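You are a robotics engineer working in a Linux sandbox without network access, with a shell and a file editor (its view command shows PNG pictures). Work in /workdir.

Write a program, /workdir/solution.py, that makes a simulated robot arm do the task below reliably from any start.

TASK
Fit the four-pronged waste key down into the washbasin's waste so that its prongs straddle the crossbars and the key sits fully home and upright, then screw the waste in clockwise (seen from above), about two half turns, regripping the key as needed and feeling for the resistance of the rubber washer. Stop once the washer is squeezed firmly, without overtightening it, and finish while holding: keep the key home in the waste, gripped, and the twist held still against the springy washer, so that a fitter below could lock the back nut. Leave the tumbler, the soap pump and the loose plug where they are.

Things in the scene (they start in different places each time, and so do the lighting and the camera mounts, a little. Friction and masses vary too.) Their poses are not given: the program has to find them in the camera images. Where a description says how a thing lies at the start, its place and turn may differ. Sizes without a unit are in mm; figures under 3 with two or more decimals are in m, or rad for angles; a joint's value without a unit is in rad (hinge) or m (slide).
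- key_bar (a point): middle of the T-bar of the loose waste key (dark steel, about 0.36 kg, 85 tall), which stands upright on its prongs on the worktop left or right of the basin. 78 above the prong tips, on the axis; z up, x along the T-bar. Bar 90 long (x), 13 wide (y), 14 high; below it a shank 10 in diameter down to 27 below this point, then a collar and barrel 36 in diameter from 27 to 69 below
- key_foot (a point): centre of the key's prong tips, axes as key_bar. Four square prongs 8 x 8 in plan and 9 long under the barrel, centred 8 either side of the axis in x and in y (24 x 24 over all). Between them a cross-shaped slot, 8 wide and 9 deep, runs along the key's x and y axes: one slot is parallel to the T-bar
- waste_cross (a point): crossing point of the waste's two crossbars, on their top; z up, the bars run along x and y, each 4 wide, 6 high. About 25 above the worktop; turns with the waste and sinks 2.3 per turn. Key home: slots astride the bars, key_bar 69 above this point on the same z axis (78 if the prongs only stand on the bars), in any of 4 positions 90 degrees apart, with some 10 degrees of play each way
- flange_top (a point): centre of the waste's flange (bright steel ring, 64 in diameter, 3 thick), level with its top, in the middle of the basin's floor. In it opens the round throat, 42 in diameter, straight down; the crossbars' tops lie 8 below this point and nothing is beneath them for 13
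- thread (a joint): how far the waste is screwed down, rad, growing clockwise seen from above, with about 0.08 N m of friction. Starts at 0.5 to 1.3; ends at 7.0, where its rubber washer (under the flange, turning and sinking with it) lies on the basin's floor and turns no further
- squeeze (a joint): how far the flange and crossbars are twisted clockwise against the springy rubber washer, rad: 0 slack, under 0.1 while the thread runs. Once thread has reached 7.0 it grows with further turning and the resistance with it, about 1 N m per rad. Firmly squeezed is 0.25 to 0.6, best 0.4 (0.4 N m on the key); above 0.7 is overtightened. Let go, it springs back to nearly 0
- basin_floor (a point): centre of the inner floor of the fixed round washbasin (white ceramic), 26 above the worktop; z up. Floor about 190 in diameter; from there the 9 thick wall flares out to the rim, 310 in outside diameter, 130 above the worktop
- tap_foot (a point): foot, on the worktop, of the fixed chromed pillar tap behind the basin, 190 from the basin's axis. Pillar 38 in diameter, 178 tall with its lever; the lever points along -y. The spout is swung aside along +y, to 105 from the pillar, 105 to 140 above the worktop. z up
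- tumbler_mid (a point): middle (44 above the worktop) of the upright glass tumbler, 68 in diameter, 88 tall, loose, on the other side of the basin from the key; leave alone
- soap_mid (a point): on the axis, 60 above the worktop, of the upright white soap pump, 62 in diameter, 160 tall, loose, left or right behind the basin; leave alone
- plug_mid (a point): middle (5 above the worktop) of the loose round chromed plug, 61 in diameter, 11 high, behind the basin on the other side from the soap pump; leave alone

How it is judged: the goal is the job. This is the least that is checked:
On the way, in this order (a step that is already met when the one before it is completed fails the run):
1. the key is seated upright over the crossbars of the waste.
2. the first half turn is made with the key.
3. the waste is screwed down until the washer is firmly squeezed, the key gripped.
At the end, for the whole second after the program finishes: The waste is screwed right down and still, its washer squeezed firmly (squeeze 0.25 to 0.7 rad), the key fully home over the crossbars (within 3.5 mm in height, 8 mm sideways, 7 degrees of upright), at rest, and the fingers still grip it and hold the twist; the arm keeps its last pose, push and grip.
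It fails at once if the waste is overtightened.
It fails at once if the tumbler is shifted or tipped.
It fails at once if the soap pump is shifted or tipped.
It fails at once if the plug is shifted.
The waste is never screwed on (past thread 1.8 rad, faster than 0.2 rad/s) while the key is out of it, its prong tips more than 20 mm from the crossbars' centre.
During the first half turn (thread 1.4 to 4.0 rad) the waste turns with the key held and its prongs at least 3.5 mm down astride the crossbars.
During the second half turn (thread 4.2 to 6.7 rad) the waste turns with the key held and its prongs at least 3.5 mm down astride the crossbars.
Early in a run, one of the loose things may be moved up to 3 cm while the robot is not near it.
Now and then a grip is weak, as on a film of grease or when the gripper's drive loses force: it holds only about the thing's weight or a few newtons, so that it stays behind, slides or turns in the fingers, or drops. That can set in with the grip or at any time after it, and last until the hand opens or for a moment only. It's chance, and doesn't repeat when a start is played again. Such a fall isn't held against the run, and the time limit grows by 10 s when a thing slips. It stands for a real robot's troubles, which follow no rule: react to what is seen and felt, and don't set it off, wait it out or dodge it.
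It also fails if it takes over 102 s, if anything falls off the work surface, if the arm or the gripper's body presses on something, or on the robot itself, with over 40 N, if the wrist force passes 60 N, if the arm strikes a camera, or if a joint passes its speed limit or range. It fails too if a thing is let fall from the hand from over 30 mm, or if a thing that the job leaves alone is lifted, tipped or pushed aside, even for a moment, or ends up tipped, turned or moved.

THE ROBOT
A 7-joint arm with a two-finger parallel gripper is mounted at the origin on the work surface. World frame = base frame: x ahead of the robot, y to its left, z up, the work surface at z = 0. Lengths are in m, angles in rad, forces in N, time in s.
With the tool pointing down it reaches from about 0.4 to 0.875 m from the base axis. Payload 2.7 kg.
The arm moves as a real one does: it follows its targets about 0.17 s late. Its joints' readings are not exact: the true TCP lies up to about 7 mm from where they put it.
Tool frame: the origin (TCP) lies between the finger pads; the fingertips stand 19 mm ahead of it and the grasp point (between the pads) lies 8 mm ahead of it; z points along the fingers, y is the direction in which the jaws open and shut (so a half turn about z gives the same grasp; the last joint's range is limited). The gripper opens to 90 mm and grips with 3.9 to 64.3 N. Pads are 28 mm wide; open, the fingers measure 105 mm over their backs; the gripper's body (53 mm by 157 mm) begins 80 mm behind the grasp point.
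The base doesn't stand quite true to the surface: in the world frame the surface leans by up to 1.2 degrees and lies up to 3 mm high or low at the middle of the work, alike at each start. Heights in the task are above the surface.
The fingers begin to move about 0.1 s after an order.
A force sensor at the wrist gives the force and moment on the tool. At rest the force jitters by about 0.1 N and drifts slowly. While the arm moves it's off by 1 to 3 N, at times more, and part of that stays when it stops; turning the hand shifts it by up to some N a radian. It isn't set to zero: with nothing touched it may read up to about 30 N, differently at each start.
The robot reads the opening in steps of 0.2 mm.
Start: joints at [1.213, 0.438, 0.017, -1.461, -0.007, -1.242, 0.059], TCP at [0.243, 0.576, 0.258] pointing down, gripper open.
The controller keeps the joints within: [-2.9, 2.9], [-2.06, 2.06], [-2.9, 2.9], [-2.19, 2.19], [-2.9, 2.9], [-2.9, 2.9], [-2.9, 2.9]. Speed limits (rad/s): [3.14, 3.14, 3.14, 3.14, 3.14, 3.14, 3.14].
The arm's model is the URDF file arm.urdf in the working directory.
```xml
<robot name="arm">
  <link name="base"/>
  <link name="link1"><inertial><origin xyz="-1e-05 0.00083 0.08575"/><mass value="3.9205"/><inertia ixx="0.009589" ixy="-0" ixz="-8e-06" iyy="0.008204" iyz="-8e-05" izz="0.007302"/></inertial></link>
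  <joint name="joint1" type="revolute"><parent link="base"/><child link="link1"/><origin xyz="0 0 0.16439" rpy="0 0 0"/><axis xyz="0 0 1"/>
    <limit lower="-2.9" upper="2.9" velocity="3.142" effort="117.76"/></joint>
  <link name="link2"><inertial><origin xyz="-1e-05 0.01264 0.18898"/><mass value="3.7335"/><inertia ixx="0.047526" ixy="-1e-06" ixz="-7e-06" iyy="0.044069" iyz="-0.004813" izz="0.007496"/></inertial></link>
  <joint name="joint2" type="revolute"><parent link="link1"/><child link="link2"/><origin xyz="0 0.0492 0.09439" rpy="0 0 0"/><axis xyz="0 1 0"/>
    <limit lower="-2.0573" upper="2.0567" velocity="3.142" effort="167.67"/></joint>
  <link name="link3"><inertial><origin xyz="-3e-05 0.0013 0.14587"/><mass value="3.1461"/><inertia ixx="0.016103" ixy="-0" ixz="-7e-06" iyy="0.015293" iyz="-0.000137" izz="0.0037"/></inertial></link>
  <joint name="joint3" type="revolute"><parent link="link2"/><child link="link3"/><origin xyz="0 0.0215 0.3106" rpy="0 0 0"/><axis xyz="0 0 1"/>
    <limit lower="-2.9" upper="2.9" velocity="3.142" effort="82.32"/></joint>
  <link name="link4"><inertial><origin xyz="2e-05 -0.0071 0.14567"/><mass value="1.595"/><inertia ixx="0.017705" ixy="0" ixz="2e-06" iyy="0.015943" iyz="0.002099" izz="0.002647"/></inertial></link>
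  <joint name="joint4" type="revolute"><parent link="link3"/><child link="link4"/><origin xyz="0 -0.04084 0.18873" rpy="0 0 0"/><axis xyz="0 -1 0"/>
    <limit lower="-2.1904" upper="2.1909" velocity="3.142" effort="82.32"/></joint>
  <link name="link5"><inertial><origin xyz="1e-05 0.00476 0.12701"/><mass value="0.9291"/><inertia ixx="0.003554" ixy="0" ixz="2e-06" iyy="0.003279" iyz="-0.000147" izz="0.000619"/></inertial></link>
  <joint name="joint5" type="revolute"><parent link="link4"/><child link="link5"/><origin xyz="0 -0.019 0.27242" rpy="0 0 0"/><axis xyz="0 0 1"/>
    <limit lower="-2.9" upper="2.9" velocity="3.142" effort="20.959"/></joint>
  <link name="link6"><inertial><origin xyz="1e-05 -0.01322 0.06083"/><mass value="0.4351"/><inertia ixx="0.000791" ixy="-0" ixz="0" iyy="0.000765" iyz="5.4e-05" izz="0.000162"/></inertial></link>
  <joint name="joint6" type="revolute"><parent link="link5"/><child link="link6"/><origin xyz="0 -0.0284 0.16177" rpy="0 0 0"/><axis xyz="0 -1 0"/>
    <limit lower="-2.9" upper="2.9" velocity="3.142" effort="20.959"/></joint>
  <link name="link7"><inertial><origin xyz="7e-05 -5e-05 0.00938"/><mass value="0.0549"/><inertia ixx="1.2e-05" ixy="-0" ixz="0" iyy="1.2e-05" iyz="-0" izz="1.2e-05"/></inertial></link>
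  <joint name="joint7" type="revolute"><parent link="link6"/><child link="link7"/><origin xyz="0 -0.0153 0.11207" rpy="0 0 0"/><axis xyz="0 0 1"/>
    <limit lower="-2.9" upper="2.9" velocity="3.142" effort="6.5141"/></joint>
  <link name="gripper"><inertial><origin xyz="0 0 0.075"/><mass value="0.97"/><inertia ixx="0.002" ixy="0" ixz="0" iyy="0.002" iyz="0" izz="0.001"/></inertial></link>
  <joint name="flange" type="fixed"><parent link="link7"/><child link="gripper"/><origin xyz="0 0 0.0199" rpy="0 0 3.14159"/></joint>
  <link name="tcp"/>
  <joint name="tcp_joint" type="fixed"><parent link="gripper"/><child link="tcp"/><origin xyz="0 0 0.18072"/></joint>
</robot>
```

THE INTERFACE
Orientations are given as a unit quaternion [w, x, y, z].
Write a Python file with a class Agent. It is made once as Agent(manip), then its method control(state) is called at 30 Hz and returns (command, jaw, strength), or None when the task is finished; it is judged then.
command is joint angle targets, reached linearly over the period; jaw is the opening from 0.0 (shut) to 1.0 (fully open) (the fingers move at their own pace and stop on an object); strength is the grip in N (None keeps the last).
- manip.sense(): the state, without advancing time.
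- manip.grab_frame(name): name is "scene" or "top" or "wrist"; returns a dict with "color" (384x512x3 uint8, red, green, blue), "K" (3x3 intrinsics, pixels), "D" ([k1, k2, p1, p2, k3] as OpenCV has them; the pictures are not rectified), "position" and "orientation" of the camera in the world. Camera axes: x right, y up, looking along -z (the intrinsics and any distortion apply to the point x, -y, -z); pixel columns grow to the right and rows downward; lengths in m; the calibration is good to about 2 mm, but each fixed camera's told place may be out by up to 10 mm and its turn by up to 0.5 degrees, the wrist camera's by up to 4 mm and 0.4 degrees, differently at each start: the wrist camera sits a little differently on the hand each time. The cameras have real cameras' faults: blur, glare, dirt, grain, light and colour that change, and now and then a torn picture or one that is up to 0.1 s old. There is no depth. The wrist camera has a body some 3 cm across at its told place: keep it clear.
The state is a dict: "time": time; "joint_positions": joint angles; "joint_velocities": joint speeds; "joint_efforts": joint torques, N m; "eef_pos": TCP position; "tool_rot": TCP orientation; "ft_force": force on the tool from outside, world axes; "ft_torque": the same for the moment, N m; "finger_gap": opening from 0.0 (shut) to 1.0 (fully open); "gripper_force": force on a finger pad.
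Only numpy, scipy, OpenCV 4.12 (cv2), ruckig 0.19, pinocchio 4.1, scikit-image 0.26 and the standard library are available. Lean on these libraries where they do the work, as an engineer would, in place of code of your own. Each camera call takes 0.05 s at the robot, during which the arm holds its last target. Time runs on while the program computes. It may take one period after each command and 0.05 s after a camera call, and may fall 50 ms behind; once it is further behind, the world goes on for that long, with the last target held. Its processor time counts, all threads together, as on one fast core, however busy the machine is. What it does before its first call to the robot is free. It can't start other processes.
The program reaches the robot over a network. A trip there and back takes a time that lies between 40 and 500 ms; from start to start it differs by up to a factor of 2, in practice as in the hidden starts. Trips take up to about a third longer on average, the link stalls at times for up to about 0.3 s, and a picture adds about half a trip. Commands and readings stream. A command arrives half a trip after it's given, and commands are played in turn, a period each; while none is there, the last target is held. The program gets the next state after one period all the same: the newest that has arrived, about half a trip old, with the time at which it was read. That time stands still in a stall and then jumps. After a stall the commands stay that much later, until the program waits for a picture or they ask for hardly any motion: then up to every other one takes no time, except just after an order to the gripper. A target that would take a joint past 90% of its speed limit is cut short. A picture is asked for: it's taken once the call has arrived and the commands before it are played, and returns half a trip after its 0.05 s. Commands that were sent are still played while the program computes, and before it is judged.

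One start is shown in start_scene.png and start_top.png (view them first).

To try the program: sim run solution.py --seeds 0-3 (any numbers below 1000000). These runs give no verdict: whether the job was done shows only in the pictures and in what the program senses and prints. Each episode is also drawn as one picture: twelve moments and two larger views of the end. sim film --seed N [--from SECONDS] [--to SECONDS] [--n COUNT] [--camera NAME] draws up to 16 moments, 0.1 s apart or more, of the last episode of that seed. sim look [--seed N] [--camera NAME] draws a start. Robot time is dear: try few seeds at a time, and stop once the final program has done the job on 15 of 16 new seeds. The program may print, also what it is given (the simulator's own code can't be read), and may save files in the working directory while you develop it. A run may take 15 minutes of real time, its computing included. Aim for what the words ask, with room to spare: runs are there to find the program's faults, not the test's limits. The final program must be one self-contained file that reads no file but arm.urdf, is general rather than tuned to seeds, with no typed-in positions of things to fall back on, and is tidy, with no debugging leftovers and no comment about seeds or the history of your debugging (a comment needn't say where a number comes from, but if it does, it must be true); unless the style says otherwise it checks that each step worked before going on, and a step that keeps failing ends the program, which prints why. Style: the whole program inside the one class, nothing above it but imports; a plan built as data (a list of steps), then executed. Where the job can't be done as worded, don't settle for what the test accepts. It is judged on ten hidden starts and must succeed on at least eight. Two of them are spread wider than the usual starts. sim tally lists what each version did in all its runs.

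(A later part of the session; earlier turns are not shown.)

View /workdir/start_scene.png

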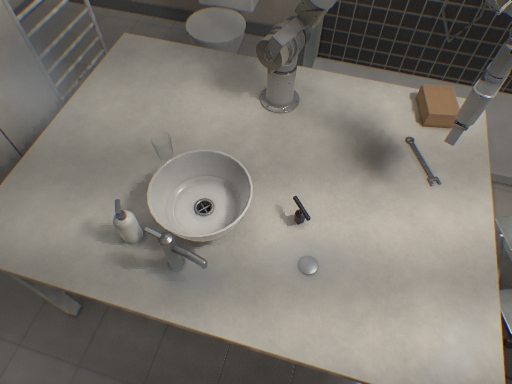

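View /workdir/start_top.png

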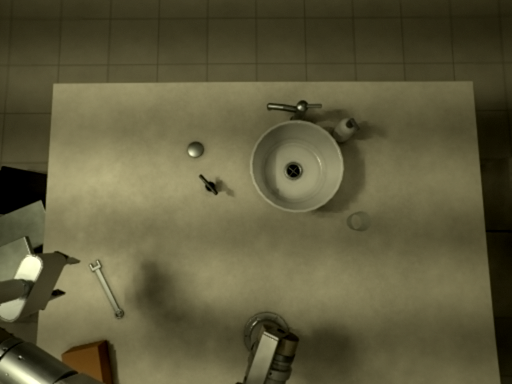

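```bash
cd /workdir; cat > solution.py <<'E'
from collections import Counter, deque
from itertools import product
from types import SimpleNamespace

import cv2
import numpy as np
import pinocchio as pin
from ruckig import InputParameter, Ruckig, Synchronization, Trajectory
from scipy.ndimage import gaussian_filter1d, map_coordinates
from scipy.optimize import least_squares
from scipy.spatial.transform import Rotation
from scipy.stats import circmean


class Agent:
    """Seats the waste key in the basin's waste and screws the waste down onto its washer.

    A hand pose is (x, y, z, yaw) of the TCP, pointing down. Steps are generators that
    yield one command per period and raise Failed when their check does not hold.
    """

    class Failed(Exception):
        """A step did not work; `resume` names the step to go on from, if not the planned one."""

        def __init__(self, why, resume=None):
            super().__init__(why)
            self.resume = resume

    DT = 1 / 30

    # Geometry, m
    BAR_HEIGHT = 0.078      # T-bar above the prong tips
    BAR_WIDTH = 0.013
    PRONG_LENGTH = 0.009
    CROSS_HEIGHT = 0.025    # crossbars above the worktop
    BASIN_RADIUS = 0.155
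    RIM_HEIGHT = 0.130
    SINK_PER_RAD = 0.0023 / (2 * np.pi)
    TCP_OVER_BAR = 0.003
    TRAVEL_HEIGHT = 0.235   # of the TCP; a held key clears the rim

    # Hand
    WRIST_RANGE = 2.82      # rad either way, last joint
    JAW_CLEAR = 0.38        # opening that passes over the bar
    GRIP = 55.0             # N

    # Screwing
    PUSH = 5.0              # N, keeps the key home
    FIRM_TORQUE = 0.41      # N m
    WASHER_RATE = 1.0       # N m per rad

    def __init__(self, manip):
        cv2.setNumThreads(1)
        self.manip = manip
        self.model = pin.buildModelFromUrdf("arm.urdf")
        self.data = self.model.createData()
        self.tcp = self.model.getFrameId("tcp")
        self.key_parts = self.key_model()

        self.state = manip.sense()
        self.history = deque(maxlen=900)
        self.q = np.array(self.state["joint_positions"])
        hand = self.hand()
        self.pose = np.r_[hand.translation, self.yaw_of(hand)]
        self.jaw = self.JAW_CLEAR

        self.camera_shift = np.zeros(3)  # correction of the wrist camera's place, tool frame
        self.bias = None                 # force sensor's offset against the wrist angle
        self.cross = None                # crossing point of the crossbars
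        self.cross_yaw = None
        self.key = None                  # pose of the free key's bar
        self.foot = None                 # prong tips of the held key, tool frame
        self.turned = 0.0

        self.program = self.execute(self.make_plan())

    def control(self, state):
        self.state = state
        if not self.history or state["time"] > self.history[-1]["time"]:
            self.history.append(state)
        return next(self.program, None)

    # ------------------------------------------------------------------ plan

    def make_plan(self):
        """Each step: its name, its action, and the step to resume from when it fails."""
        return [
            ("find waste", self.find_waste, "find waste"),
            ("find key", self.find_key, "find key"),
            ("survey waste", self.survey_waste, "survey waste"),
            ("measure key", self.measure_key, "measure key"),
            ("pick key", self.pick_key, "measure key"),
            ("carry key", self.carry_key, "measure key"),
            ("measure grip", self.measure_grip, "measure grip"),
            ("seat key", self.seat_key, "measure grip"),
            ("half turn", self.half_turn, "regrip"),
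            ("regrip", self.regrip, "regrip"),
            ("tighten", self.tighten, "regrip"),
            ("hold", self.hold_twist, "regrip"),
        ]

    def execute(self, plan):
        names = [name for name, _, _ in plan]
        failures = Counter()
        index = 0
        while index < len(plan):
            name, action, resume = plan[index]
            try:
                yield from action()
                index += 1
            except self.Failed as failure:
                failures[name] += 1
                print(f"{self.state['time']:.1f} s: '{name}' failed: {failure}")
                if failures[name] >= 4:
                    print(f"Giving up: '{name}' keeps failing.")
                    return
                index = names.index(failure.resume or resume)
        print(f"Done: turned {self.turned:.2f} rad, holding {self.wrench()[5]:.2f} N m.")

    def check(self, ok, why, resume=None):
        if not ok:
            raise self.Failed(why, resume)

    # ----------------------------------------------------------------- steps

    def find_waste(self):
        yield from self.wait(0.1)
        self.cross = np.r_[self.spot_waste(self.look("top")), self.CROSS_HEIGHT]

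    def find_key(self):
        yield from self.wait(0.1)

        def beside_basin(x, y):
            dx, dy = x - self.cross[0], y - self.cross[1]
            return (np.hypot(dx, dy) > self.BASIN_RADIUS) & (np.abs(dy) > dx)

        self.key = self.spot_key(self.look("top"), (0.52, 0, self.BAR_HEIGHT), (0.28, 0.58), 0.003, beside_basin)

    def survey_waste(self):
        """Looks at the crossbars from all round, which also calibrates camera and force sensor."""
        yield from self.travel(self.hand_pose(self.cross[:2], self.TRAVEL_HEIGHT, -self.WRIST_RANGE))
        stations = [(0.055, -1), (-0.055, -1), (0, -1 / 3), (0, 1 / 3), (0, 1)]
        sightings = []
        for aside, turn in stations:
            yield from self.move(self.hand_pose(self.cross[:2] + (0, aside), 0.12, turn * self.WRIST_RANGE))
            yield from self.settle()
            sightings.append(self.sight(self.spot_cross))
            self.cross[:2] = np.mean([s.point[:2] for s in sightings], axis=0)
        self.triangulate_cross(sightings)
        self.calibrate_sensor(since=sightings[1].time)

    def measure_key(self):
        self.jaw = 1.0
        yaw = self.nearest(self.yaw_of(self.key), self.azimuth(self.key.translation) + 0.6, np.pi)
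        yield from self.travel(np.r_[self.key.translation + (0, 0, 0.10) - self.down(yaw) @ (0.02, 0.07, 0), yaw])
        yield from self.settle()
        first = self.look("wrist")
        self.key = self.spot_key(first, self.key.translation, (0.11, 0.11), 0.002)
        self.key = self.fit_standing_key([first])

        yaw = self.nearest(self.yaw_of(self.key), yaw, np.pi)
        yield from self.move(np.r_[self.key.translation + (0, 0, 0.09) + self.down(yaw) @ (0, 0.03, 0), yaw])
        yield from self.settle()
        self.key = self.sight(lambda view: self.fit_standing_key([first, view]))

    def pick_key(self):
        yaw = self.nearest(self.yaw_of(self.key), self.pose[3], np.pi)
        grasp = np.r_[self.key.translation + (0, 0, self.TCP_OVER_BAR), yaw]
        self.jaw = self.JAW_CLEAR
        yield from self.move(grasp + (0, 0, 0.08, 0))
        yield from self.grasp(grasp)
        yield from self.move(grasp + (0, 0, 0.015, 0), speed=0.05)
        yield from self.settle()
        weight = -self.wrench(5)[2]
        if not self.holding() or weight < 1.5:
            yield from self.move(grasp + (0, 0, 0.001, 0), speed=0.03)
            yield from self.release()
            raise self.Failed("the key did not come up with the hand")

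    def carry_key(self):
        yaw = self.nearest(self.cross_yaw, self.azimuth(self.cross) + self.WRIST_RANGE - np.pi / 4, np.pi / 2)
        yield from self.travel(self.beside_waste(yaw))
        self.check(self.holding(), "the key was lost on the way")

    def measure_grip(self):
        """Finds the prong tips in the hand, against the plain floor of the basin."""
        yield from self.move(self.beside_waste(self.pose[3]))
        yield from self.settle()
        self.foot = self.sight(self.fit_held_key)

    def seat_key(self):
        """Lowers the key until it touches; only astride the bars does it get down far enough."""
        yaw = self.pose[3]
        home = np.r_[self.cross - (0, 0, self.PRONG_LENGTH) - self.down(yaw) @ self.foot, yaw]
        yield from self.move(home + (0, 0, 0.026, 0))
        yield from self.settle()
        for dx, dy in 0.0025 * np.array([(0, 0), (1, 0), (-1, 0), (0, 1), (0, -1)]):
            yield from self.move(np.r_[home[:2] + (dx, dy), self.pose[2:]])
            yield from self.touch_down(lowest=home[2] - 0.007)
            short = self.state["eef_pos"][2] - home[2]
            if short < self.PRONG_LENGTH / 2:
                return
            yield from self.move(self.pose + (0, 0, 0.008, 0), speed=0.03)
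            yield from self.settle()
        yield from self.move(home + (0, 0, 0.03, 0), speed=0.05)
        raise self.Failed(f"the key stops {short * 1000:.0f} mm short of home")

    def half_turn(self):
        yield from self.screw(np.pi)

    def regrip(self):
        """Leaves the key standing in the waste and takes it again with the wrist wound back."""
        unwind = np.clip(self.wrench()[5] / self.WASHER_RATE, 0, 0.5)
        yield from self.move(self.pose + (0, 0, 0, unwind))
        yield from self.settle()
        height = self.state["eef_pos"][2]
        yield from self.release()
        wound_back = self.azimuth(self.cross) + self.WRIST_RANGE - np.pi / 2
        yaw = self.nearest(self.pose[3], wound_back, np.pi)
        yield from self.move(np.r_[self.cross[:2], height + 0.06, yaw])
        yield from self.settle()
        view = self.look("wrist")
        self.key = self.spot_key(view, (*self.cross[:2], height - self.TCP_OVER_BAR), (0.07, 0.07), 0.002)
        self.key = self.fit_standing_key([view], bar_only=True)
        yaw = self.nearest(self.yaw_of(self.key), wound_back, np.pi)
        yield from self.move(np.r_[self.pose[:3], yaw])
        yield from self.grasp(np.r_[self.cross[:2], height, yaw])
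        self.foot[:2] = 0

    def tighten(self):
        yield from self.screw(self.WRIST_RANGE - self.q[6])
        self.check(self.wrench()[5] > self.FIRM_TORQUE - 0.06, "the wrist ran out before the washer was firm")

    def hold_twist(self):
        yield from self.wait(0.5)
        torque = self.wrench(8)[5]
        self.check(self.holding(), "the key slipped in the fingers")
        self.check(abs(torque - self.FIRM_TORQUE) < 0.1, f"the twist settled at {torque:.2f} N m")

    # ------------------------------------------------------- contact actions

    def grasp(self, pose):
        yield from self.move(pose, speed=0.12)
        yield from self.settle()
        self.bias[0] += self.wrench(4)
        self.jaw = 0.0
        yield from self.wait(1.5, until=self.holding)
        yield from self.wait(0.1)

    def release(self):
        self.jaw = self.JAW_CLEAR
        yield from self.wait(1.5, until=lambda: self.state["finger_gap"] > 0.8 * self.JAW_CLEAR)
        yield from self.move(self.pose + (0, 0, 0.04, 0))

    def touch_down(self, lowest):
        free = self.wrench(5)[2]
        while self.wrench(2)[2] - free < 4.0:
            self.check(self.holding(), "the key slipped in the fingers")
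            self.check(self.pose[2] > lowest, "the key met nothing")
            yield self.command(self.pose - (0, 0, 0.005 * self.DT, 0))
        yield self.command(np.r_[self.pose[:2], self.state["eef_pos"][2] - 0.0008, self.pose[3]])
        yield from self.wait(0.6)

    def screw(self, angle):
        """Turns clockwise by `angle` or until the washer is firm, giving way to side forces.

        The target never leads the wrist's reading by more than the twist that the washer
        still lacks, so late readings cannot overtighten it.
        """
        end = self.pose[3] - angle
        axis = self.pose[:3] + self.down(self.pose[3]) @ self.foot
        speed, still = 0.0, 0
        while still < 12:
            self.check(self.holding(), "the key slipped in the fingers")
            wrench = self.wrench()
            self.check(np.linalg.norm(wrench[:3]) < 35, "the key binds")
            lead = self.q[6] - np.mean([s["joint_positions"][6] for s in self.latest(3)])
            lacking = (self.FIRM_TORQUE - wrench[5]) / self.WASHER_RATE - lead
            room = min(lacking, self.pose[3] - end)
            speed = np.clip(5 * room, -0.1, min(0.8, speed + 2 * self.DT))
            still = still + 1 if abs(room) < 0.02 else 0

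            side = wrench[:2] - np.clip(wrench[:2], -1, 1)
            axis[:2] += np.clip(2e-4 * side, -0.002, 0.002) * self.DT
            axis[2] += (6e-5 * (wrench[2] - self.PUSH) - self.SINK_PER_RAD * speed) * self.DT
            yaw = self.pose[3] - speed * self.DT
            self.turned += speed * self.DT
            yield self.command(np.r_[axis - self.down(yaw) @ self.foot, yaw])

    # ---------------------------------------------------------------- motion

    @staticmethod
    def down(yaw):
        return pin.rpy.rpyToMatrix(np.pi, 0, yaw)

    @staticmethod
    def yaw_of(placement):
        return np.arctan2(placement.rotation[1, 0], placement.rotation[0, 0])

    @staticmethod
    def azimuth(point):
        return np.arctan2(point[1], point[0])

    @staticmethod
    def nearest(angle, to, period):
        """The angle nearest `to` that equals `angle` up to whole periods."""
        return angle + period * np.round((to - angle) / period)

    def hand_pose(self, xy, z, wrist):
        return np.r_[xy, z, self.azimuth(xy) - wrist]

    def beside_waste(self, yaw):
        return np.r_[self.cross + (0, 0, self.BAR_HEIGHT + 0.028) + self.down(yaw) @ (0, -0.05, 0), yaw]

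    def command(self, pose=None):
        """The command for a new hand pose, or the last one again. Joint 3 is left where it is."""
        if pose is not None:
            self.pose = np.array(pose)
            rotation = self.down(self.pose[3])
            q, free = self.q.copy(), [0, 1, 3, 4, 5, 6]
            for _ in range(10):
                jac = pin.computeFrameJacobian(self.model, self.data, q, self.tcp, pin.LOCAL_WORLD_ALIGNED)[:, free]
                pin.framesForwardKinematics(self.model, self.data, q)
                now = self.data.oMf[self.tcp]
                error = np.r_[self.pose[:3] - now.translation, pin.log3(rotation @ now.rotation.T)]
                if np.abs(error).max() < 1e-6:
                    break
                q[free] += np.linalg.solve(jac.T @ jac + 1e-5 * np.eye(6), jac.T @ error)
                q = np.clip(q, self.model.lowerPositionLimit + 0.02, self.model.upperPositionLimit - 0.02)
            self.q = q
        return self.q, self.jaw, self.GRIP

    def move(self, goal, speed=0.4):
        request, trajectory = InputParameter(4), Trajectory(4)
        request.current_position, request.target_position = list(self.pose), list(goal)
        request.max_velocity = [speed] * 3 + [2.0]
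        request.max_acceleration = [1.0] * 3 + [6.0]
        request.max_jerk = [6.0] * 3 + [30.0]
        request.synchronization = Synchronization.Phase
        Ruckig(4).calculate(request, trajectory)
        for t in np.arange(self.DT, trajectory.duration + self.DT, self.DT):
            yield self.command(trajectory.at_time(min(t, trajectory.duration))[0])

    def travel(self, goal):
        """Up, across above everything on the worktop, and down."""
        height = max(self.pose[2], self.TRAVEL_HEIGHT)
        yield from self.move(np.r_[self.pose[:2], height, self.pose[3]])
        yield from self.move(np.r_[goal[:2], self.TRAVEL_HEIGHT, goal[3]])
        yield from self.move(goal)

    def wait(self, seconds, until=lambda: False):
        for _ in range(round(seconds / self.DT)):
            if until():
                return
            yield self.command()

    def settle(self):
        def at_rest():
            return all(np.abs(s["joint_positions"] - self.q).max() < 0.006
                       and np.abs(s["joint_velocities"]).max() < 0.015 for s in self.latest(2))

        yield from self.wait(0.3)
        yield from self.wait(1.2, until=at_rest)

    # --------------------------------------------------------------- feeling

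    def hand(self):
        rotation = Rotation.from_quat(self.state["tool_rot"], scalar_first=True).as_matrix()
        return pin.SE3(rotation, np.array(self.state["eef_pos"]))

    def latest(self, count):
        return list(self.history)[-count:]

    def holding(self):
        """Whether the pads lie flat on the bar."""
        return abs(self.state["finger_gap"] * 0.09 - self.BAR_WIDTH) < 0.0012 and self.state["gripper_force"] > 1

    @staticmethod
    def sensor_terms(states):
        """The raw wrenches, and the terms in the wrist angle that their offset is modelled by."""
        raw = np.array([np.r_[s["ft_force"], s["ft_torque"]] for s in states])
        wrist = np.array([s["joint_positions"][6] for s in states])
        return raw, np.column_stack([np.ones_like(wrist), wrist, np.sin(wrist), np.cos(wrist)])

    def calibrate_sensor(self, since):
        raw, terms = self.sensor_terms([s for s in self.history if s["time"] >= since])
        self.bias = np.linalg.lstsq(terms, raw, rcond=None)[0]

    def wrench(self, count=3):
        """Outside force and moment on the hand, averaged over the last readings."""
        raw, terms = self.sensor_terms(self.latest(count))
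        return (raw - terms @ self.bias).mean(axis=0)

    # -------------------------------------------------------------- pictures

    def look(self, camera):
        frame = self.manip.grab_frame(camera)
        hand = self.hand()
        shift = hand.rotation @ self.camera_shift if camera == "wrist" else 0
        return SimpleNamespace(
            grey=frame["color"].astype(np.float32).mean(axis=2), K=frame["K"], D=frame["D"],
            origin=np.array(frame["position"]) + shift, hand=hand, gap=self.state["finger_gap"] * 0.09,
            axes=Rotation.from_quat(frame["orientation"], scalar_first=True).as_matrix() * (1, -1, -1))

    def sight(self, measure):
        """Applies `measure` to a wrist picture, and to a second one if the first is spoilt."""
        try:
            return measure(self.look("wrist"))
        except self.Failed:
            return measure(self.look("wrist"))

    @staticmethod
    def project(view, placement, points):
        local = (points @ placement.rotation.T + placement.translation - view.origin) @ view.axes
        return cv2.projectPoints(local, np.zeros(3), np.zeros(3), view.K, view.D)[0][:, 0]

    @staticmethod
    def grid(centre, half, step):
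        return np.meshgrid(*(c + step * np.arange(-round(h / step), round(h / step) + 1) for c, h in zip(centre, half)))

    @staticmethod
    def plan_view(view, x, y, z):
        """Log brightness of a picture, resampled on the level grid (x, y) at height z."""
        step = x[0, 1] - x[0, 0]
        to_camera = view.axes.T @ np.column_stack([(step, 0, 0), (0, step, 0), (x[0, 0], y[0, 0], z) - view.origin])
        maps = cv2.initUndistortRectifyMap(view.K, view.D, np.linalg.inv(to_camera), np.eye(3),
                                           x.shape[::-1], cv2.CV_32FC1)
        return cv2.remap(np.log(view.grey + 6), *maps, cv2.INTER_LINEAR, borderMode=cv2.BORDER_REPLICATE)

    @staticmethod
    def mean_under(image, mask):
        return cv2.filter2D(image, -1, (mask / mask.sum()).astype(np.float32))

    @staticmethod
    def find_edges(view, pixels, normals, reach):
        """The sharpest dark-to-bright step along each normal, and whether it is a clear one."""
        along = np.arange(-reach, reach + 0.01, 0.25)
        lines = pixels[:, None] + along[:, None] * normals[:, None]
        profile = np.sqrt(map_coordinates(view.grey, (lines[..., 1], lines[..., 0]), order=1, mode="nearest") + 6)
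        slope = 4 * gaussian_filter1d(profile, 3, axis=1, order=1, mode="nearest")
        best = (slope * (1 - 0.3 * (along / reach) ** 2)).argmax(axis=1)
        rows = np.arange(len(pixels))
        return lines[rows, best], slope[rows, best] > 0.2

    def fit_outline(self, views, outline, place, spread, reaches):
        """Moves a model until its outline lies on the pictures' edges.

        `place` maps parameters, expected within `spread` of zero, to a placement;
        `outline` gives a view's model points and their dark-to-bright image normals.
        Returns the placement and the share of the outline found in the worst picture.
        """
        def misses(params):
            placement = place(params)
            return [((self.project(view, placement, points) - edges) * normals).sum(axis=1)[clear]
                    for view, points, normals, edges, clear in matches]

        params = np.zeros(len(spread))
        for reach in reaches:
            matches = []
            for view in views:
                points, normals = outline(view, place(params))
                self.check(len(points) >= 12, "too little of the outline is in view")
                pixels = self.project(view, place(params), points)
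                matches.append((view, points, normals, *self.find_edges(view, pixels, normals, reach)))
            params = least_squares(lambda p: np.concatenate([*misses(p), p / spread]), params,
                                   x_scale=spread, loss="soft_l1", f_scale=0.7, max_nfev=12).x
        found = min((np.abs(miss) < 1.5).sum() / len(match[1]) for miss, match in zip(misses(params), matches))
        return place(params), found

    # ------------------------------------------------------ seeing the waste

    def spot_waste(self, view):
        """The dark hole that has the basin's rim all round it."""
        step = 0.003
        x, y = self.grid((0.6, 0), (0.35, 0.5), step)
        u, v = self.grid((0, 0), (0.165, 0.165), step)
        radius, bearing = np.hypot(u, v), np.arctan2(v, u)
        floor = self.plan_view(view, x, y, self.CROSS_HEIGHT)
        hole = self.mean_under(floor, np.abs(radius - 0.048) < 0.012) - self.mean_under(floor, radius < 0.024)

        top = self.plan_view(view, x, y, self.RIM_HEIGHT)
        slope = cv2.Sobel(top, -1, 1, 0) + 1j * cv2.Sobel(top, -1, 0, 1)
        edge = slope ** 2 / (np.abs(slope) ** 2 + 0.1)
        band = np.abs(radius - (self.BASIN_RADIUS - 0.004)) < 0.007
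        radial = band * np.exp(2j * bearing) / band.sum()
        rim = cv2.filter2D(edge.real, -1, radial.real) + cv2.filter2D(edge.imag, -1, radial.imag)

        score = hole.clip(0) * cv2.dilate(rim, np.ones((5, 5))).clip(0)
        self.check(score.max() > 0.15, "no waste in sight")
        return x.flat[score.argmax()], y.flat[score.argmax()]

    def spot_cross(self, view):
        """The bright crossbars in the dark throat, where they appear at their expected height."""
        step = 0.001
        x, y = self.grid(self.cross, (0.06, 0.06), step)
        u, v = self.grid((0, 0), (0.016, 0.016), step)
        image = self.plan_view(view, x, y, self.cross[2])
        yaws = np.radians(np.arange(0, 90, 7.5))
        scores = []
        for yaw in yaws:
            arms = []
            for quarter in range(4):
                w = (u + 1j * v) * np.exp(-1j * (yaw + quarter * np.pi / 2))
                arm = (w.real > 0.004) & (np.abs(w) < 0.015)
                bright = self.mean_under(image, arm & (np.abs(w.imag) < 0.0016))
                arms += [bright - self.mean_under(image, arm & (side * w.imag > 0.004)) for side in (1, -1)]
            scores.append((np.min(arms, axis=0) + np.mean(arms, axis=0)) / 2)
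        turn, row, col = np.unravel_index(np.argmax(scores), np.shape(scores))
        start = np.array([x[row, col], y[row, col], self.cross[2]])

        flanks = [((r + 0.002j * side) * arm, r * arm)
                  for r in np.linspace(0.005, 0.014, 7) for side in (1, -1) for arm in (1, 1j, -1, -1j)]
        points, middles = (np.column_stack([w.real, w.imag, 0 * w.real]) for w in np.array(flanks).T)

        def outline(view, placement):
            inward = self.project(view, placement, middles) - self.project(view, placement, points)
            return points, inward / np.linalg.norm(inward, axis=1, keepdims=True)

        def place(p):
            return pin.SE3(pin.rpy.rpyToMatrix(0, 0, yaws[turn] + p[2]), start + (p[0], p[1], 0))

        cross, found = self.fit_outline([view], outline, place, np.array([0.005, 0.005, 0.2]), (4, 3))
        self.check(found > 0.7 and np.max(scores) > 0.25, "the crossbars are not in sight")
        return SimpleNamespace(point=cross.translation, yaw=self.yaw_of(cross), view=view, time=self.state["time"])

    def triangulate_cross(self, sightings):
        """Solves for the crossing point and for the camera's sideways shift on the hand."""
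        rows, values = [], []
        for s in sightings:
            ray = s.point - s.view.origin
            across = np.column_stack([np.eye(2), -ray[:2] / ray[2]])
            rows.append(np.hstack([across, -across @ s.view.hand.rotation[:, :2]]))
            values.append(across @ s.point)
        rows, values = np.vstack(rows), np.concatenate(values)
        solution = np.linalg.lstsq(rows, values, rcond=None)[0]
        miss = np.abs(rows @ solution - values).max()
        self.check(miss < 0.0015, f"the views of the crossbars disagree by {miss * 1000:.1f} mm")
        self.cross = solution[:3]
        self.cross_yaw = circmean([s.yaw for s in sightings], high=np.pi / 2)
        self.camera_shift[:2] += solution[3:]

    # -------------------------------------------------------- seeing the key

    @staticmethod
    def key_model():
        """Corner points of the key's convex parts (bar, barrel, prongs) about the bar's middle."""
        ball = np.array([p / np.linalg.norm(p) for p in np.array(list(product((-1, 0, 1), repeat=3))) if p.any()])
        core = np.array(list(product((-0.042, 0.042), (-0.0035, 0.0035), (-0.004, 0.004))))
        bar = (core[:, None] + 0.003 * ball).reshape(-1, 3)
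        barrel = np.array([(0.018 * np.cos(a), 0.018 * np.sin(a), z)
                           for a in np.radians(np.arange(0, 360, 10)) for z in (-0.028, -0.069)])
        prongs = np.array(list(product((-0.012, 0.012), (-0.012, 0.012), (-0.069, -0.078))))
        return [bar, barrel, prongs]

    def key_outline(self, view, placement):
        """Points on the key's silhouette that the hand leaves in sight, with outward normals."""
        fingers = [np.array([(x, side * (view.gap / 2 + y), z)
                             for z, half, thick in ((0.02, 0.015, 0.009), (-0.07, 0.02, 0.024))
                             for x in (-half, half) for y in (0, thick)]) for side in (1, -1)]
        body = np.array(list(product((-0.02, 0.03), (-0.06, 0.06), (-0.07,))))
        shapes = [self.project(view, placement, part).astype(np.float32) for part in self.key_parts]
        shapes += [self.project(view, view.hand, part).astype(np.float32) for part in (*fingers, body)]
        corners = [cv2.convexHull(shape, returnPoints=False)[:, 0] for shape in shapes]
        hulls = [shape[index] for shape, index in zip(shapes, corners)]

        points, normals = [], []
        for part, shape, index, own in zip(self.key_parts, shapes, corners, hulls):
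            loop = np.r_[index, index[0]]
            sides = np.diff(shape[loop], axis=0)
            lengths = np.linalg.norm(sides, axis=1)
            starts = np.r_[0, np.cumsum(lengths)]
            for distance in np.arange(0, starts[-1], 2.0):
                i = np.searchsorted(starts, distance, side="right") - 1
                share = (distance - starts[i]) / lengths[i]
                pixel = (shape[loop[i]] + share * sides[i]).tolist()
                if all(hull is own or cv2.pointPolygonTest(hull, pixel, True) < -1 for hull in hulls):
                    points.append((1 - share) * part[loop[i]] + share * part[loop[i + 1]])
                    normals.append(np.array([sides[i, 1], -sides[i, 0]]) / lengths[i])
        return np.reshape(points, (-1, 3)), np.reshape(normals, (-1, 2))

    def spot_key(self, view, centre, half, step, allowed=lambda x, y: True):
        """Rough pose of the standing key: a dark bar of the right length over a dark barrel."""
        x, y = self.grid(centre, half, step)
        u, v = self.grid((0, 0), (0.066, 0.066), step)
        top, low = self.plan_view(view, x, y, centre[2]), self.plan_view(view, x, y, centre[2] - 0.045)
        radius = np.hypot(u, v)
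        barrel = self.mean_under(low, np.abs(radius - 0.04) < 0.007) - self.mean_under(low, radius < 0.017)
        yaws = np.radians(np.arange(0, 180, 10))
        scores = []
        for yaw in yaws:
            contrasts = []
            for end in (1, -1):
                w = end * (u + 1j * v) * np.exp(-1j * yaw)
                arm, on_line = np.abs(w.real - 0.0325) < 0.0105, np.abs(w.imag) < 0.005
                dark = self.mean_under(top, arm & on_line)
                around = [arm & (np.abs(w.imag - side) < 0.004) for side in (-0.016, 0.016)]
                around.append(on_line & (np.abs(w.real - 0.057) < 0.006))
                contrasts += [self.mean_under(top, mask) - dark for mask in around]
            bar = (np.mean(contrasts, axis=0) + np.min(contrasts, axis=0)) / 2
            scores.append(np.minimum(bar, 1.5 * barrel))
        scores = np.array(scores) * allowed(x, y)
        self.check(scores.max() > 0.3, "no standing key in sight")
        turn, row, col = np.unravel_index(scores.argmax(), scores.shape)
        return pin.SE3(pin.rpy.rpyToMatrix(0, 0, yaws[turn]), np.array([x[row, col], y[row, col], centre[2]]))

    def fit_standing_key(self, views, bar_only=False):
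        def outline(view, placement):
            points, normals = self.key_outline(view, placement)
            keep = np.abs(points[:, 0]) >= (0.022 if bar_only else 0)
            return points[keep], normals[keep]

        def place(p):
            return pin.SE3(pin.exp3(p[3:]) @ upright, self.key.translation + p[:3])

        upright = pin.rpy.rpyToMatrix(0, 0, self.yaw_of(self.key))
        spread = np.array([0.01, 0.01, 0.005, 0.01, 0.01, 0.2])
        key, found = self.fit_outline(views, outline, place, spread, (9, 5, 3))
        self.check(found > 0.6, "the key's outline does not match")
        return key

    def fit_held_key(self, view):
        """The prong tips in the tool frame; between the pads the bar can slide and swing."""
        def place(p):
            return view.hand * pin.SE3(pin.rpy.rpyToMatrix(np.pi, p[2], 0), np.array([p[0], p[1], self.TCP_OVER_BAR]))

        key, found = self.fit_outline([view], self.key_outline, place, np.array([0.005, 0.002, 0.05]), (9, 5, 3))
        self.check(found > 0.6, "the held key's outline does not match")
        return view.hand.actInv(key).act(np.array([0, 0, -self.BAR_HEIGHT]))
E
cat > t2.py <<'E'
from solution import *
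import pickle,glob,time
np.set_printoptions(precision=4,suppress=True,linewidth=150)
class M:
    def sense(s): return s.f[2]
    def grab_frame(s,n): return s.f[1]
ims=[]
class A(Agent):
    def fit_outline(s,views,outline,place,*a):
        pl,f=Agent.fit_outline(s,views,outline,place,*a); print('   fit',pl.translation,pin.rpy.matrixToRpy(pl.rotation),'%.2f'%f)
        v=views[-1];px=s.project(v,pl,outline(v,pl)[0]); c=px.mean(0).astype(int)-70
        im=cv2.cvtColor(cv2.resize((255*(v.grey/255)**.6).astype('u1')[c[1]:c[1]+140,c[0]:c[0]+140],(420,420),interpolation=cv2.INTER_CUBIC),8)
        for p in px: cv2.circle(im,tuple(np.round((p-c+.5)*3-.5).astype(int).tolist()),1,(0,0,255),-1)
        s.im=im; return pl,f
for p in sorted(glob.glob('d/p_*')):
    F,L=pickle.load(open(p,'rb')); m=M(); m.f=F[0]; a=A(m); row=[]
    def V(i): m.f=F[i]; a.state=F[i][2]; return a.look('wrist' if i else 'top')
    t=time.process_time()
    list(a.find_waste()); list(a.find_key()); print(a.cross,a.key.translation,time.process_time()-t)
    S=[a.spot_cross(V(i)) for i in range(1,6)]; a.triangulate_cross(S); print(a.cross,a.camera_shift,time.process_time()-t); row.append(a.im)
    v=V(6); a.key=a.spot_key(v,a.key.translation,(.11,.11),.002); a.key=a.fit_standing_key([v]);row.append(a.im); a.key=a.fit_standing_key([v,V(7)]);row.append(a.im)
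    print(a.fit_held_key(V(9)));print(a.fit_held_key(V(10)),time.process_time()-t);row.append(a.im); ims.append(np.hstack(row))
cv2.imwrite('m.png',np.vstack(ims))
E
python3 t2.py
```

View /workdir/m.png

```text
[ 0.45  -0.009  0.025] [0.334 0.387 0.078] 0.5866789700000001
   fit [ 0.4646 -0.0142  0.025 ] [ 0.     -0.      0.5306] 1.00
   fit [ 0.4601 -0.0068  0.025 ] [ 0.     -0.      0.5334] 1.00
   fit [ 0.4607 -0.007   0.025 ] [ 0.     -0.      0.5368] 1.00
   fit [ 0.4586 -0.0124  0.025 ] [ 0.     -0.      0.5327] 1.00
   fit [ 0.4642 -0.0144  0.025 ] [ 0.     -0.      0.5289] 1.00
[ 0.4624 -0.0106  0.0247] [ 0.0038 -0.0021  0.    ] 1.552737641
   fit [0.3405 0.4121 0.0684] [-0.0173  0.0105  1.3331] 0.90
   fit [0.3408 0.411  0.0609] [-0.0122  0.0362  1.3306] 0.84
   fit [0.3421 0.4116 0.0811] [-0.0002  0.0892  1.3972] 0.97
[-0.0053 -0.0004  0.0807]
   fit [0.342  0.413  0.2368] [0.0002 0.0963 1.3965] 0.92
[-0.0041 -0.001   0.0806] 1.883267539
[ 0.537 -0.024  0.025] [0.364 0.291 0.078] 0.5485045880000001
   fit [ 0.5364 -0.0452  0.025 ] [ 0.    -0.     0.204] 1.00
   fit [ 0.5384 -0.0432  0.025 ] [ 0.     -0.      0.2064] 1.00
   fit [ 0.538  -0.0431  0.025 ] [ 0.     -0.      0.2043] 1.00
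   fit [ 0.5359 -0.044   0.025 ] [ 0.     -0.      0.2068] 1.00
   fit [ 0.5367 -0.046   0.025 ] [ 0.     -0.      0.2013] 1.00
[ 0.5373 -0.0439  0.033 ] [-0.0008  0.001   0.    ] 1.4167187940000003
   fit [0.3888 0.2827 0.0759] [-0.0137 -0.0021  2.863 ] 0.83
   fit [0.388  0.2825 0.0687] [-0.0233 -0.0059  2.8628] 0.84
   fit [0.3881 0.2826 0.0812] [ 0.0003 -0.0055 -0.3494] 0.96
[-0.0036  0.0008  0.081 ]
   fit [0.3877 0.2828 0.2368] [-0.0002  0.0005 -0.3485] 0.96
[-0.004   0.0008  0.081 ] 1.7536452440000003
[0.597 0.066 0.025] [ 0.475 -0.231  0.078] 0.5469728110000007
   fit [0.5984 0.0662 0.025 ] [ 0.     -0.      0.2394] 1.00
   fit [0.5951 0.0737 0.025 ] [ 0.     -0.      0.2436] 1.00
   fit [0.5951 0.0741 0.025 ] [ 0.     -0.      0.2444] 1.00
   fit [0.5925 0.0683 0.025 ] [ 0.     -0.      0.2383] 1.00
   fit [0.5984 0.0657 0.025 ] [ 0.     -0.      0.2376] 1.00
[0.5967 0.0699 0.0308] [ 0.0027 -0.0009  0.    ] 1.3921256850000008
   fit [ 0.4906 -0.2537  0.0684] [-0.0176 -0.012   1.4281] 0.93
   fit [ 0.4901 -0.2534  0.0712] [-0.0146 -0.0143  1.4272] 0.88
   fit [ 0.4884 -0.2538  0.0811] [ 0.0007  0.023  -1.7455] 0.97
[-0.0002 -0.0005  0.081 ]
   fit [ 0.4881 -0.2535  0.2368] [-0.0003  0.0216 -1.7451] 0.95
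[-0.     -0.0004  0.081 ] 1.7360839020000007
```

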